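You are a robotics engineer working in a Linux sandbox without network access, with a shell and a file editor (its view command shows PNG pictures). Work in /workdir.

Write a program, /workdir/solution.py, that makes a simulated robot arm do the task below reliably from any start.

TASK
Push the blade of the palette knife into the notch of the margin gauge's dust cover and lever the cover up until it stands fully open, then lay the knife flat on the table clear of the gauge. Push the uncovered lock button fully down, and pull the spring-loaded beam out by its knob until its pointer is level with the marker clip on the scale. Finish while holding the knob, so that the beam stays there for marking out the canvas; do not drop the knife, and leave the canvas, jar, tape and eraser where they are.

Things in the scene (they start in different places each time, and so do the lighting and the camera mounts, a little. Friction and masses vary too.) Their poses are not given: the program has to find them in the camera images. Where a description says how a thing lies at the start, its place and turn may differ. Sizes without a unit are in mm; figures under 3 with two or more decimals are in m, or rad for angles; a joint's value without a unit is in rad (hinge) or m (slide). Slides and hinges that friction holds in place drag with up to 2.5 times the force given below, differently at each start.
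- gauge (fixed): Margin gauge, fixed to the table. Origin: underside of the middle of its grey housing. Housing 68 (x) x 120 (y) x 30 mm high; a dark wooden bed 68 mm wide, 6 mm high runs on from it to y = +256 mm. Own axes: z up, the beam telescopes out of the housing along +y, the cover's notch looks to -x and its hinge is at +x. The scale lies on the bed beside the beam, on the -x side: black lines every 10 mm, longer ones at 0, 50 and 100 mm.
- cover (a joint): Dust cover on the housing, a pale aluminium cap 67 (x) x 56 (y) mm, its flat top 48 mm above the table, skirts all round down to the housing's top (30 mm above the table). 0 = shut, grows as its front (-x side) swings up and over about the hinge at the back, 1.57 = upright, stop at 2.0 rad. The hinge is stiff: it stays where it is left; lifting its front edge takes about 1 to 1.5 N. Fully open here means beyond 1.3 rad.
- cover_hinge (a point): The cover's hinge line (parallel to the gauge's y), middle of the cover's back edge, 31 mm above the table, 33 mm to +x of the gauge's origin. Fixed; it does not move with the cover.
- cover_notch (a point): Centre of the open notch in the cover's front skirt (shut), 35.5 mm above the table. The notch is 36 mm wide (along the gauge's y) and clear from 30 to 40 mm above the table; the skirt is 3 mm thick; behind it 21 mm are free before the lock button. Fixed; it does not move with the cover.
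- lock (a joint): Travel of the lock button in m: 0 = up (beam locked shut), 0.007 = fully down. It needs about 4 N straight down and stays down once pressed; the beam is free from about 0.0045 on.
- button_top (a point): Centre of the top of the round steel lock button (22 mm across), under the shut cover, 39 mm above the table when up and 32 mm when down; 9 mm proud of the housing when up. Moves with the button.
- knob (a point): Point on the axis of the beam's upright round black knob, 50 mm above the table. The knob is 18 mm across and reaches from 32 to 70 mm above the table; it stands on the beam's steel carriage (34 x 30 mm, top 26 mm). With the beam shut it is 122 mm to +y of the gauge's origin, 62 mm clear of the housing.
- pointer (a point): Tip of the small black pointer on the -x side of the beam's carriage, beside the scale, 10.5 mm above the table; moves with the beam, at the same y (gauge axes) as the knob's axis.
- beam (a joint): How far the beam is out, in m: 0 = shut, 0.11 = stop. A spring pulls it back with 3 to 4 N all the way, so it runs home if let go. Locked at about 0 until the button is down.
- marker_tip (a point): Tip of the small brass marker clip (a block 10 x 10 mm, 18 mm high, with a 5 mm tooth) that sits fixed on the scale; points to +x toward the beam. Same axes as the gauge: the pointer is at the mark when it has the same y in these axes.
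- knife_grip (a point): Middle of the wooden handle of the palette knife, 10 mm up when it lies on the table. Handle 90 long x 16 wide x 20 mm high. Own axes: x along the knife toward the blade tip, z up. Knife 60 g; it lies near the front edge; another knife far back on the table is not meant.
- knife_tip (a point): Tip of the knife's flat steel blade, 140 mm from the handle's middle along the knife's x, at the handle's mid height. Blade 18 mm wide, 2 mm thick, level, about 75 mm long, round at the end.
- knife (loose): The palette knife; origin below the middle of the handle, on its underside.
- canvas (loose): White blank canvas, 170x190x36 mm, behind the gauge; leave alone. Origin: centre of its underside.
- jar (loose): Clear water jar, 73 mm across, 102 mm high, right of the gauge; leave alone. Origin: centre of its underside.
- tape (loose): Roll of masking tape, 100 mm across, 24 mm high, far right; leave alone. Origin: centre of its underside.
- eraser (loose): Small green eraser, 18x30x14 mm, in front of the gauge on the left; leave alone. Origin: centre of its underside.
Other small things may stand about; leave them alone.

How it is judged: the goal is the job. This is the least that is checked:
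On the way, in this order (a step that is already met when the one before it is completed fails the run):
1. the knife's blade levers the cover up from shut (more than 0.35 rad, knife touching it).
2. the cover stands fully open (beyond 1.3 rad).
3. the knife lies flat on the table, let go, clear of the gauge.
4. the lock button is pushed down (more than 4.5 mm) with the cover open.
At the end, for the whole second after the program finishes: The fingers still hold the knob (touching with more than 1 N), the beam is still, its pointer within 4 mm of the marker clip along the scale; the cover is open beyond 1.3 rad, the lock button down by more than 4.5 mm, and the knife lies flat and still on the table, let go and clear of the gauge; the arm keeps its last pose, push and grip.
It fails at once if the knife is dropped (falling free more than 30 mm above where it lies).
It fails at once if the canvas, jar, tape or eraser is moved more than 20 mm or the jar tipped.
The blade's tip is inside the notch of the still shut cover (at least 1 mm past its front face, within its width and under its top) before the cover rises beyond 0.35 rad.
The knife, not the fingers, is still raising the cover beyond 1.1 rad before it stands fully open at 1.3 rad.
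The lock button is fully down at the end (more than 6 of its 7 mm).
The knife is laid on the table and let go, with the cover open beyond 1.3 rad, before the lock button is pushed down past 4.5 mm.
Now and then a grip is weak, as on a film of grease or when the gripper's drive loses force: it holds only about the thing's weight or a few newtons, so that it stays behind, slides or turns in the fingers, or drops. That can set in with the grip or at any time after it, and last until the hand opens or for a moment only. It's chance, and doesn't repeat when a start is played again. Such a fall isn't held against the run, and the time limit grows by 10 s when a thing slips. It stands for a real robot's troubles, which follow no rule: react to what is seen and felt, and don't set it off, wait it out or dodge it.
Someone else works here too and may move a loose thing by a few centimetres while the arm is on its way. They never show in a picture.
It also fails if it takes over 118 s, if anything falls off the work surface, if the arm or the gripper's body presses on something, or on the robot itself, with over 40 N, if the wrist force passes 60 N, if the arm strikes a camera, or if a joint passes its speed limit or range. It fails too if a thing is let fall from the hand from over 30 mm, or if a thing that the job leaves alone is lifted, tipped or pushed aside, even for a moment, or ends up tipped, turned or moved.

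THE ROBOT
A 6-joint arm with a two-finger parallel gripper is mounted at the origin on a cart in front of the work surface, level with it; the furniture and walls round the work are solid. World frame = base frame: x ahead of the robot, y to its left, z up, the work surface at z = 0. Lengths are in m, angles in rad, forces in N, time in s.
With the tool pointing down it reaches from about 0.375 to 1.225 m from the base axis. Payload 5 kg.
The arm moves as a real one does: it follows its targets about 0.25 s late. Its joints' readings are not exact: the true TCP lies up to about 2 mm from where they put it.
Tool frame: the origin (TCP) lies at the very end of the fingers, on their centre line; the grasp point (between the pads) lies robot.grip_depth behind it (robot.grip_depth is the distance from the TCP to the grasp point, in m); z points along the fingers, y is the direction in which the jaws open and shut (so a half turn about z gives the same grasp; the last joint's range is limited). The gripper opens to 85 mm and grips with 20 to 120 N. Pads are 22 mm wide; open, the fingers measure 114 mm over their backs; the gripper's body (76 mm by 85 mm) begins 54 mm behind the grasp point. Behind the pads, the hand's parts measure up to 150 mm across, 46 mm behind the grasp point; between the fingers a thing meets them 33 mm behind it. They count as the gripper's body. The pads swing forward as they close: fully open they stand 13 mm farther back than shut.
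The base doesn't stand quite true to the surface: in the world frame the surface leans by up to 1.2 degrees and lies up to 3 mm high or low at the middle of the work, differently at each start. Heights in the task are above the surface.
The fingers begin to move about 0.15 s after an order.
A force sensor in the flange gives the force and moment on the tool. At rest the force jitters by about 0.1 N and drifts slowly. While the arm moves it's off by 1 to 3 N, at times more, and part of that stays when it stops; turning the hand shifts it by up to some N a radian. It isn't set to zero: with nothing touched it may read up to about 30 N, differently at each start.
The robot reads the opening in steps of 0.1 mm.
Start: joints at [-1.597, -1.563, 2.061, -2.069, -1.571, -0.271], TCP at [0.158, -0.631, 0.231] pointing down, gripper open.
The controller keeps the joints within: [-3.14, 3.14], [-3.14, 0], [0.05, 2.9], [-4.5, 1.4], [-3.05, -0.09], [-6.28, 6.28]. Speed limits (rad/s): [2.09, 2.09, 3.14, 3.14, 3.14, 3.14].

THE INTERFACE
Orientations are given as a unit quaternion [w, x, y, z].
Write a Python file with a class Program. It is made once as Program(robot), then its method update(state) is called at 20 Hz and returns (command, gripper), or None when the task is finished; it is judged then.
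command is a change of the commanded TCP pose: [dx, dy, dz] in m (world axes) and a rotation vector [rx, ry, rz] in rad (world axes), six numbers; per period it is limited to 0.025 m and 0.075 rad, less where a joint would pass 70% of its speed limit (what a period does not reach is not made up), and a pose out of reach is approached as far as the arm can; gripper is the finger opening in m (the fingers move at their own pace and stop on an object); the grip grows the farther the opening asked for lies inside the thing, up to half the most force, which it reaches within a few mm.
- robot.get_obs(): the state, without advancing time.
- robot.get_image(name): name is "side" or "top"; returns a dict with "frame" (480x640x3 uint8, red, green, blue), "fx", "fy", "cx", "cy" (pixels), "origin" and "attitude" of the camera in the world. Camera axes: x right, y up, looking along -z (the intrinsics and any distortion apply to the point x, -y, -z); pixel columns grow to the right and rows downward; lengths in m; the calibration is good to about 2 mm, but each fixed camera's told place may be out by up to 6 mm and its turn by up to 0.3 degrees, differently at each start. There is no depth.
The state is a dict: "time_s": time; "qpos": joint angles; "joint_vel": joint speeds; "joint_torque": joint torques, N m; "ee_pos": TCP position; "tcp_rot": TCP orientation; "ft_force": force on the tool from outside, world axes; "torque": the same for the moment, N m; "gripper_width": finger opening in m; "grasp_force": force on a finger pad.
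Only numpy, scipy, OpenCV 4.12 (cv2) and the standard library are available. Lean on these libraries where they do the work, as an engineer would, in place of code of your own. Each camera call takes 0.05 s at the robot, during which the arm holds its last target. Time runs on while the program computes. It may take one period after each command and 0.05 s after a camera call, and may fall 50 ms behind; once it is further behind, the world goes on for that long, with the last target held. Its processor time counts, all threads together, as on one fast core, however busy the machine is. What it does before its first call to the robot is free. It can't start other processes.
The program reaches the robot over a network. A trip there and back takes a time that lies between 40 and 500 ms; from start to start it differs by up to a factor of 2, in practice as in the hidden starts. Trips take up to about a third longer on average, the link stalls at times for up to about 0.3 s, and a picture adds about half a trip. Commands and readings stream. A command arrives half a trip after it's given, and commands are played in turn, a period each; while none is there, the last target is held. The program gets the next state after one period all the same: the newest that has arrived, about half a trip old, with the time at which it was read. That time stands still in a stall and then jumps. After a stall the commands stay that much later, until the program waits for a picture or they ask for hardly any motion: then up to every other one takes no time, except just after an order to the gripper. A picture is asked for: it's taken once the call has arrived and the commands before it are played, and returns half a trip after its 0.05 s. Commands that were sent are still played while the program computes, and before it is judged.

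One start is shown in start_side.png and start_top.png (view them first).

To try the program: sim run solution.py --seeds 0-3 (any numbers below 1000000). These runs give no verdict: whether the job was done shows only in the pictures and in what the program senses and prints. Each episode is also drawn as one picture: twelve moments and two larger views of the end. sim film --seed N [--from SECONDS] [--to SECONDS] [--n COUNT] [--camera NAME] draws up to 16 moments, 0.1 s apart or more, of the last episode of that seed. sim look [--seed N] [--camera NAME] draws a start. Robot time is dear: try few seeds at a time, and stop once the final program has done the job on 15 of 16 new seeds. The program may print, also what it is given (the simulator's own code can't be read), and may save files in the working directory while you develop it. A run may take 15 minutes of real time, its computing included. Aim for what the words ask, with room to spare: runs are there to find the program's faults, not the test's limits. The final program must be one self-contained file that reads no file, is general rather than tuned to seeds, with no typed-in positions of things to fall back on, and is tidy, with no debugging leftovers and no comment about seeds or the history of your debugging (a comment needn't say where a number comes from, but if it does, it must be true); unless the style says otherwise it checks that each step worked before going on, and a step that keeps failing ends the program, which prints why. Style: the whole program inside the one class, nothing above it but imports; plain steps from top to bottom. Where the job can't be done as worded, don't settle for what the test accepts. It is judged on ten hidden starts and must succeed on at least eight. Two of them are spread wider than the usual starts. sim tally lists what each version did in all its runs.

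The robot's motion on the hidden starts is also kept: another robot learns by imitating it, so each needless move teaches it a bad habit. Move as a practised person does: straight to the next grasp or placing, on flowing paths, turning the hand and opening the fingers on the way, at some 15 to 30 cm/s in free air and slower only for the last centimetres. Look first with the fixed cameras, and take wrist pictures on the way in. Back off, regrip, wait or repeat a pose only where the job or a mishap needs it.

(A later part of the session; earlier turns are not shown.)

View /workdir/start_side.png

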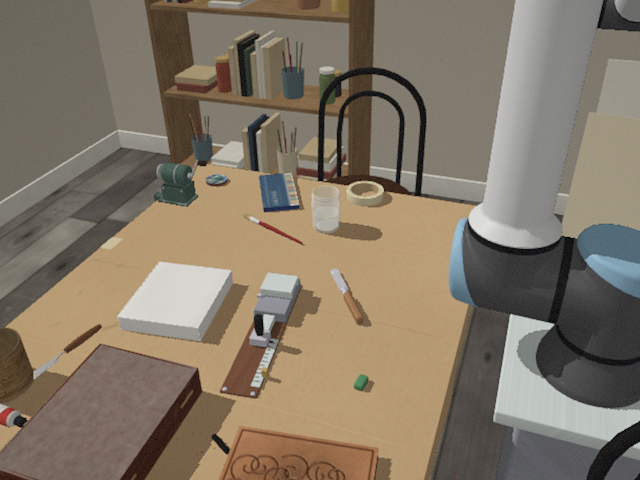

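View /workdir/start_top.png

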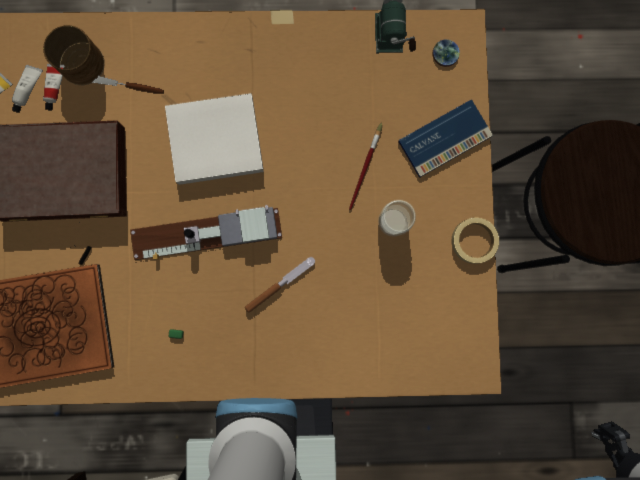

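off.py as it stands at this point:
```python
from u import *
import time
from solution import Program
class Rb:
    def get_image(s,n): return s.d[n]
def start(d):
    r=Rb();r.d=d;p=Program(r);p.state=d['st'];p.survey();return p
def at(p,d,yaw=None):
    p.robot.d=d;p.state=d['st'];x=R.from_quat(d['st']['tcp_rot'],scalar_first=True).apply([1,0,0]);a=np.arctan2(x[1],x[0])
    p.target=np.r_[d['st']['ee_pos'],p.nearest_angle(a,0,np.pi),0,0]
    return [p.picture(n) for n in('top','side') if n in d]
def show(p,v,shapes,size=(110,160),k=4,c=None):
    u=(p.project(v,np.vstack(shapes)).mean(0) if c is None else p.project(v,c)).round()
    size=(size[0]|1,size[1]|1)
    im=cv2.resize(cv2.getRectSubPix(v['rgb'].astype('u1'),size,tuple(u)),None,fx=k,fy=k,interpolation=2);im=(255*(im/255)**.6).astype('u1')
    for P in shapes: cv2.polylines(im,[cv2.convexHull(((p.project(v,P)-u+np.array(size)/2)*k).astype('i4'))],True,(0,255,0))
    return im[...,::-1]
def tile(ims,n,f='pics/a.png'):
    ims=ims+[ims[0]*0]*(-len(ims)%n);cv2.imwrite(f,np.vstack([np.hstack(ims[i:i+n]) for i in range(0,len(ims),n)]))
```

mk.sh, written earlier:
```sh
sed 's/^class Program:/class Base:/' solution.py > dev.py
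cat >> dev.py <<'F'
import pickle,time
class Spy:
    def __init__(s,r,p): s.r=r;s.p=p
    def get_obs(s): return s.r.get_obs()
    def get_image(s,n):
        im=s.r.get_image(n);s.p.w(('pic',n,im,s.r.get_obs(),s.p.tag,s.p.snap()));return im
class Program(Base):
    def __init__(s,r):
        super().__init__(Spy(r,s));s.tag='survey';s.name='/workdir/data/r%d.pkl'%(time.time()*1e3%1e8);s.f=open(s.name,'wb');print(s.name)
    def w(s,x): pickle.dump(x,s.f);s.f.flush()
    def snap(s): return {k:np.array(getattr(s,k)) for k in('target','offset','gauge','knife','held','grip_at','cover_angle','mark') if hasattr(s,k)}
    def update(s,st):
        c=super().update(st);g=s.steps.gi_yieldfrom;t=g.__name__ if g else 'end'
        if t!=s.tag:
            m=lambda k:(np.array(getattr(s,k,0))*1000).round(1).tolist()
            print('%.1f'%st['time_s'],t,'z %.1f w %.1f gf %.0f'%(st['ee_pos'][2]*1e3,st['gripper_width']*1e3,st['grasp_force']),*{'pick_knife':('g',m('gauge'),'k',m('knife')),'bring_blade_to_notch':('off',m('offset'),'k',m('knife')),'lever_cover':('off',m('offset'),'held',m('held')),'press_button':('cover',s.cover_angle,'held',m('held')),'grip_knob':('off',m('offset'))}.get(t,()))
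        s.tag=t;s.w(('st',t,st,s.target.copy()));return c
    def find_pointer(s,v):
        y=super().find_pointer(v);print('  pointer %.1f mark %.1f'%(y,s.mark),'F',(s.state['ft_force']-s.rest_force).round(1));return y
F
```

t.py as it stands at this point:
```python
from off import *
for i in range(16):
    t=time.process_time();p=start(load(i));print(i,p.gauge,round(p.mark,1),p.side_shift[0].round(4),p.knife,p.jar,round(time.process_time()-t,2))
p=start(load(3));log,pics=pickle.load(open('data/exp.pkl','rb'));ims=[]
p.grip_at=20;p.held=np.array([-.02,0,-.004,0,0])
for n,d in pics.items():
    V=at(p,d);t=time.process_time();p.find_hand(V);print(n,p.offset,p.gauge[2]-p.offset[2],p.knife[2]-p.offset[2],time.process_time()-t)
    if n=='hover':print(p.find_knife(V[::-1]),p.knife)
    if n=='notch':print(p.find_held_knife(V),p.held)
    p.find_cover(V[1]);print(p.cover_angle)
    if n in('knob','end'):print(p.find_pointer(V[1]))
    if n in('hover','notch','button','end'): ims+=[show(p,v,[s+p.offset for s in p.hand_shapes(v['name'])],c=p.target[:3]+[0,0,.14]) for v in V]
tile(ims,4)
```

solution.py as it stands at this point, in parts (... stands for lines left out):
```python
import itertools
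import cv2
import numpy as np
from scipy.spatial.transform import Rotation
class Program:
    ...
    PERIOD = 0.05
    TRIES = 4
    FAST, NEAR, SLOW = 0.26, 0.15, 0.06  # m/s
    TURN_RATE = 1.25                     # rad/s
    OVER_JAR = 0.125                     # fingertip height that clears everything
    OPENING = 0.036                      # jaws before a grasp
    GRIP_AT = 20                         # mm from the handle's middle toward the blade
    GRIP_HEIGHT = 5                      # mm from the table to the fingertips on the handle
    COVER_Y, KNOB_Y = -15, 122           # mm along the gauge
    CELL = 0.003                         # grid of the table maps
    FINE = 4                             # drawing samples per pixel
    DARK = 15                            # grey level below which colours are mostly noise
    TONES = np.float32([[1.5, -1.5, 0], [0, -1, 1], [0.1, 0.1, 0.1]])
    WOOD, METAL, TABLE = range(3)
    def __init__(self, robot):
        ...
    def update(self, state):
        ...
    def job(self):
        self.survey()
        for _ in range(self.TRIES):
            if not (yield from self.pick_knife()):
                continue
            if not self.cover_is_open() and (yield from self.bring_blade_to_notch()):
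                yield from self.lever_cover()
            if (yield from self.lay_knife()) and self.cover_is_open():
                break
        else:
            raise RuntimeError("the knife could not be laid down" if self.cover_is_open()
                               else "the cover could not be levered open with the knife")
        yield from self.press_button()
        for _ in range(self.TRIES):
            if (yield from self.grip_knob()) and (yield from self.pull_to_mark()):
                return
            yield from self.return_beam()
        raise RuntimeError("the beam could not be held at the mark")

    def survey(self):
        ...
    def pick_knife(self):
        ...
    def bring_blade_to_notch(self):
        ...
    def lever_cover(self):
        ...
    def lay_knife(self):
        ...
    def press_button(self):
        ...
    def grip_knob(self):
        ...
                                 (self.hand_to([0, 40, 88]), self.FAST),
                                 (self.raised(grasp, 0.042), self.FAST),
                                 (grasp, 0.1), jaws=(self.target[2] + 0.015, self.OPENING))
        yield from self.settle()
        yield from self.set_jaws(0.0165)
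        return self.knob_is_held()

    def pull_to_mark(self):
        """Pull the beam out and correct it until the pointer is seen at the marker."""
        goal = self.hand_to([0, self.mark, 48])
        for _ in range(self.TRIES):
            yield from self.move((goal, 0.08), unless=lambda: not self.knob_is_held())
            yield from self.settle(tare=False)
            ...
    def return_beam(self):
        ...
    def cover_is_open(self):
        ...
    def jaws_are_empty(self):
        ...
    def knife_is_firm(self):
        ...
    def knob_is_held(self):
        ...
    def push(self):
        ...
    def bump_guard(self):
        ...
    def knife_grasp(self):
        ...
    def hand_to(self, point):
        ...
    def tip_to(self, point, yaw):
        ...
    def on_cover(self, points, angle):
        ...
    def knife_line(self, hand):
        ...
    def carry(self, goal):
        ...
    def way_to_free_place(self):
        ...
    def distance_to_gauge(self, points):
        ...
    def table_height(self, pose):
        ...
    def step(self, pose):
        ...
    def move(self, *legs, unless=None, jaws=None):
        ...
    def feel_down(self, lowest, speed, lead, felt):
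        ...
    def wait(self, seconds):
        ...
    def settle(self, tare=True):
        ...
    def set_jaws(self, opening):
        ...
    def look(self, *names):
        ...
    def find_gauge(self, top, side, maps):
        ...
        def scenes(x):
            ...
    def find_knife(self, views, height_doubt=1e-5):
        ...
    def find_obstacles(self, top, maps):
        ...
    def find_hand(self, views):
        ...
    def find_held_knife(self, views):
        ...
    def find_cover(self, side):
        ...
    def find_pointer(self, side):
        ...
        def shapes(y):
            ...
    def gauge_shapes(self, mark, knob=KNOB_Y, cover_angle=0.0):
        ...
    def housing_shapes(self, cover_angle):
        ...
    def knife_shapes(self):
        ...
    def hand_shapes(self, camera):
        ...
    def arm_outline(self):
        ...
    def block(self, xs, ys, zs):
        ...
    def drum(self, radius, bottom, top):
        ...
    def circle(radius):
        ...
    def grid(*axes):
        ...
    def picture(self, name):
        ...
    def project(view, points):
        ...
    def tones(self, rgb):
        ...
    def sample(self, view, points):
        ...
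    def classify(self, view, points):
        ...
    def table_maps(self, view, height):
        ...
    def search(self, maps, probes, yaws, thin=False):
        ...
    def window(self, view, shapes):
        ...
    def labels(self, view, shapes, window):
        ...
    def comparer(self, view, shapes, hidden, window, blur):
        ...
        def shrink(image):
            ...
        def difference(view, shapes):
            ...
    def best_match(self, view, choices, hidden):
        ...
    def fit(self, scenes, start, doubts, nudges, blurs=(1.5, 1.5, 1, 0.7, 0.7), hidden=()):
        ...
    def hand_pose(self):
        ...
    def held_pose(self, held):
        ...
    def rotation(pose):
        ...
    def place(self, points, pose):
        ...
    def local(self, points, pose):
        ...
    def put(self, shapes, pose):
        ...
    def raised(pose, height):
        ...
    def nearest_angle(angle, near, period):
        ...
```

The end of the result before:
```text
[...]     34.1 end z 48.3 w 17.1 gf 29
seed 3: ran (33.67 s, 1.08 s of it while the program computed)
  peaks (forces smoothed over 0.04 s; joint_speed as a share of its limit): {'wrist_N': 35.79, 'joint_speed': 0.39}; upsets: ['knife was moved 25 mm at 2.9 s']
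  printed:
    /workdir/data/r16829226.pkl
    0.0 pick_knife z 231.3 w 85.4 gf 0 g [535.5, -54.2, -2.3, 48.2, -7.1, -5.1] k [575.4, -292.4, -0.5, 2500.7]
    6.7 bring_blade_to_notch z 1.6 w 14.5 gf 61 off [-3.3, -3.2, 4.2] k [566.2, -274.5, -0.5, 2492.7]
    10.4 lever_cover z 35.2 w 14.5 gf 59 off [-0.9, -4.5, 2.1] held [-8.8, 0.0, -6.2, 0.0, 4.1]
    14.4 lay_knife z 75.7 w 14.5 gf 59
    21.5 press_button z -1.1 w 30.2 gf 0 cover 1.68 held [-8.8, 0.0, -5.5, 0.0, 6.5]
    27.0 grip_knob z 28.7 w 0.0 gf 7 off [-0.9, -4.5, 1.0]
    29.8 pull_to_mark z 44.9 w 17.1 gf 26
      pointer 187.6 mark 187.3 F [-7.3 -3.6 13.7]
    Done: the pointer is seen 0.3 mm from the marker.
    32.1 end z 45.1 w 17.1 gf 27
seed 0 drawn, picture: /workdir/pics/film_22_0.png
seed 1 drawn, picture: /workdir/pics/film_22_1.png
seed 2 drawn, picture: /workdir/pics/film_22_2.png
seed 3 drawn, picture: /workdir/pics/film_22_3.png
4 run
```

```bash
cd /workdir; cat > run.sh <<'E'
sh mk.sh; sim run dev.py --seeds $1 > out.txt
python3 - <<'F'
import re,os
t=open('out.txt').read()
for s,f in re.findall(r'seed (\d+): .*?(/workdir/data/r\d+\.pkl)',t,re.S): os.rename(f,f'data/run{s}.pkl')
F
grep -v -e drawn -e 'data/r' -e printed: out.txt | sed 's/(forces smoothed.*limit)//'
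E
cd data; mv r16829126.pkl run0.pkl; mv r16829239.pkl run1.pkl; mv r16829153.pkl run2.pkl; mv r16829226.pkl run3.pkl; cd ..
cat >> off.py <<'E'
def run(i):
    f=open(f'data/run{i}.pkl','rb');log=[];looks=[];last=None
    while 1:
        try:x=pickle.load(f)
        except Exception:break
        if x[0]=='st':log.append(x[1:])
        else:
            if last!='pic':looks.append({})
            looks[-1].update({x[1]:x[2],'st':x[3],'tag':x[4],'snap':x[5]})
        last=x[0]
    return log,looks
def restore(p,d,keys=('target','offset','knife','held','grip_at','cover_angle')):
    p.robot.d=d;p.state=d['st']
    for k in keys:
        if k in d['snap']:setattr(p,k,d['snap'][k].copy()[()])
    return [p.picture(n) for n in('top','side') if n in d]
def series(i,tags,k=4):
    log,_=run(i);f0=log[0][1]['ft_force']
    for j,(t,s,p) in enumerate(log):
        if t in tags and j%k==0: print(t[:6],'%.2f'%s['time_s'],(p[:3]*1000).round(1),((s['ee_pos']-p[:3])*1000).round(1),(s['ft_force']-f0).round(1),round(s['gripper_width']*1000,1),round(s['grasp_force'],1))
E
cat > t.py <<'E'
from off import *
ims=[]
for i in range(4):
    log,L=run(i);p=start(L[0]);f0=log[0][1]['ft_force'];pk={}
    for t,s,_ in log: pk[t]=max(pk.get(t,0),round(np.linalg.norm(s['ft_force']-f0)))
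    print(pk)
    for d in L[1:3]:
        V=restore(p,d);p.find_hand(V)
        if i<3: ims+=[show(p,v,[s+p.offset for s in p.hand_shapes(v['name'])],c=p.target[:3]+[0,0,.14 if v['name']=='side' else .3]) for v in V]
tile(ims,4)
series(0,('grip_knob','pull_to_mark'));series(3,('lay_knife',),6)
E
OMP_NUM_THREADS=1 python3 t.py
```

View /workdir/pics/a.png

```text
{'pick_knife': 30, 'bring_blade_to_notch': 40, 'lever_cover': 9, 'lay_knife': 24, 'press_button': 16, 'grip_knob': 27, 'pull_to_mark': 35, 'end': 34}
{'pick_knife': 34, 'bring_blade_to_notch': 41, 'lever_cover': 7, 'lay_knife': 10, 'press_button': 16, 'grip_knob': 22, 'pull_to_mark': 10, 'end': 9}
{'pick_knife': 19, 'bring_blade_to_notch': 25, 'lever_cover': 5, 'lay_knife': 15, 'press_button': 16, 'grip_knob': 21, 'pull_to_mark': 32, 'end': 30}
{'pick_knife': 28, 'bring_blade_to_notch': 36, 'lever_cover': 5, 'lay_knife': 13, 'press_button': 14, 'grip_knob': 23, 'pull_to_mark': 18, 'end': 17}
grip_k 25.23 [566.4 -95.   35.4] [ 0.1  0.  -0.9] [-12.2   1.6  13.9] 0.0 6.9
grip_k 25.39 [568.1 -89.5  55.9] [ -1.6  -5.5 -21.5] [-14.1   2.2  17.5] 0.0 8.6
grip_k 25.62 [579.  -53.6  82.1] [-12.4 -41.4 -47.7] [-16.2   2.8  21.4] 0.0 10.5
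grip_k 25.75 [593.4  -6.1  91.4] [-27.  -88.9 -56.5] [-6.  -1.9  0.4] 0.0 0.0
grip_k 26.02 [605.1  32.7  87.9] [ -36.5 -120.9  -35.9] [-6.5 -3.1 -0.3] 18.2 0.0
grip_k 26.21 [606.5  37.5  70. ] [ -31.  -104.8    1.7] [-6.  -2.9 -1.2] 36.1 0.0
grip_k 26.38 [606.5  37.5  53.1] [-24.2 -82.4  29.4] [-5.2 -4.8  0.8] 36.1 0.0
grip_k 26.62 [606.5  37.5  50.5] [ -9.4 -34.6  38.6] [-6.7 -0.6  0.9] 36.1 0.0
grip_k 26.81 [606.5  37.5  50.5] [ -2.5 -10.2  31.4] [-6.3 -1.7 -0.2] 36.1 0.0
grip_k 26.92 [606.5  37.5  50.5] [-1.  -4.7 23.2] [-5.5 -0.9 -0.3] 36.1 0.0
grip_k 27.18 [606.5  37.5  50.5] [-0.2 -0.6  5.6] [-5.7 -1.6  0.2] 36.1 0.0
grip_k 27.38 [606.5  37.5  50.5] [-0.1 -0.1  1.3] [-5.2 -1.7 -0.3] 36.1 0.0
grip_k 27.61 [606.5  37.5  50.5] [-0.  -0.   0.2] [-5.7 -1.6  0.5] 36.1 0.0
grip_k 27.82 [606.5  37.5  50.5] [ 0. -0.  0.] [-5.5 -1.6  0.4] 36.1 0.0
grip_k 28.02 [606.5  37.5  50.5] [-0. -0.  0.] [-5.8 -1.3  0. ] 26.4 0.0
grip_k 28.21 [606.5  37.5  50.5] [ 0.1 -0.2  0.2] [-8.9 -3.2  6. ] 17.1 26.6
pull_t 28.40 [607.9  42.1  50.5] [-1.3 -4.7  0.2] [-9.1 -3.4  6. ] 17.1 26.6
pull_t 28.42 [612.3  56.7  50.5] [ -5.7 -19.3   0.2] [-9.4 -3.2  6.4] 17.1 26.6
pull_t 28.77 [617.   72.   50.5] [-10.4 -34.6   0.2] [-9.1 -3.6  6. ] 17.1 26.6
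pull_t 29.02 [621.6  87.3  50.5] [-14.8 -49.4   0.2] [-9.3 -4.   7.1] 17.1 26.7
pull_t 29.18 [626.2 102.6  50.5] [-18.  -60.    0.2] [-11.3  -5.    8.2] 17.1 26.8
pull_t 29.41 [629.6 113.8  50.5] [-17.3 -57.7   0.3] [-14.6  -4.7  14.1] 17.1 27.3
pull_t 29.62 [630.  114.9  50.5] [-12.8 -42.8   0.4] [-17.7  -2.2  16.5] 17.1 27.8
pull_t 29.80 [630.  114.9  50.5] [ -8.7 -29.5   0.5] [-19.5  -1.8  21.7] 17.1 28.1
pull_t 30.01 [630.  114.9  50.5] [ -4.  -14.    0.6] [-20.7  -1.8  24.6] 17.1 28.5
pull_t 30.15 [630.  114.9  50.5] [-1.6 -6.1  0.7] [-21.7  -1.8  26.8] 17.1 28.6
pull_t 31.12 [630.  114.9  50.5] [0.2 0.  0.7] [-20.7  -2.2  27. ] 17.1 28.6
lay_kn 14.61 [438.6 -69.4  72.3] [14.9  0.7  1.7] [-2.1 -2.3 -1.4] 14.5 58.6
lay_kn 14.92 [393.7 -71.6  72.3] [62.8  3.   0.2] [-0.2 -2.7 -1.6] 14.5 58.7
lay_kn 15.22 [362.3 -85.6  66.7] [67.6 15.5  5.9] [-0.6 -2.1 -0.5] 14.5 58.7
lay_kn 15.52 [ 361.4 -126.2   48.7] [40.6 54.7 23.9] [ 1.5 -1.9 -1.1] 14.5 58.7
lay_kn 15.80 [ 361.2 -166.7   30.7] [10.7 86.4 38.6] [-0.  -1.4 -0.8] 14.5 58.7
lay_kn 16.12 [ 361.1 -178.3   25.5] [ 1.9 63.4 28.3] [-1.7 -1.3 -1.6] 14.5 58.7
lay_kn 16.42 [ 361.1 -178.3   25.5] [ 0.8 24.1 10.9] [-2.5 -2.7 -0.2] 14.5 58.7
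lay_kn 17.20 [ 361.1 -178.3   16.5] [-0.   0.1  9. ] [-0.1 -0.9 -0.5] 14.5 58.7
lay_kn 17.50 [ 361.1 -178.3    4.8] [ 0.   0.  19.5] [-0.3 -1.6 -0.7] 14.5 58.7
lay_kn 17.78 [ 361.1 -178.3    4.7] [ 0.  -0.1  9.5] [ 0.2 -1.4 -1. ] 14.5 58.7
lay_kn 18.07 [ 361.1 -178.3    4.7] [-0.   0.   1.4] [-0.3 -2.1 -0.8] 14.5 58.7
lay_kn 18.41 [ 361.1 -178.3    3.8] [-0.  0.  1.] [ 0.3 -2.8 -0.2] 14.5 58.7
lay_kn 18.71 [ 361.1 -178.3    3.1] [-0.   0.   1.3] [ 0.3 -2.2 -0.7] 14.5 58.7
lay_kn 18.99 [ 361.1 -178.3    2.4] [-0.   0.   1.3] [ 0.5 -2.1 -0.5] 14.5 58.7
lay_kn 19.31 [ 361.1 -178.3    1.7] [-0.   0.   1.3] [ 0.2 -2.3 -0.6] 14.5 58.7
lay_kn 19.57 [ 361.1 -178.3    1. ] [-0.   0.   1.3] [ 0.  -2.3 -0.5] 14.5 58.7
lay_kn 19.91 [ 361.1 -178.3    0.3] [-0.   0.   1.3] [ 0.1 -1.9 -0.3] 14.5 58.7
lay_kn 20.15 [ 361.1 -178.3   -0.3] [-0.   0.   1.3] [-0.4 -2.1 -0.5] 14.5 58.7
lay_kn 20.51 [ 361.1 -178.3   -1.2] [-0.   0.   1.3] [-0.7 -1.8 -0.1] 14.5 58.7
lay_kn 20.78 [ 361.1 -178.3   -1.7] [-0.   0.   1.3] [-0.5 -2.3 -0.6] 14.5 58.7
lay_kn 21.09 [ 361.1 -178.3   -0.8] [ 0.1 -0.2 -0.2] [-2.2 -1.7  6.4] 14.5 59.7
lay_kn 21.40 [ 361.1 -178.3   -0.8] [ 0.3 -0.4 -0.3] [-0.4 -2.3  7.2] 14.5 59.7
```

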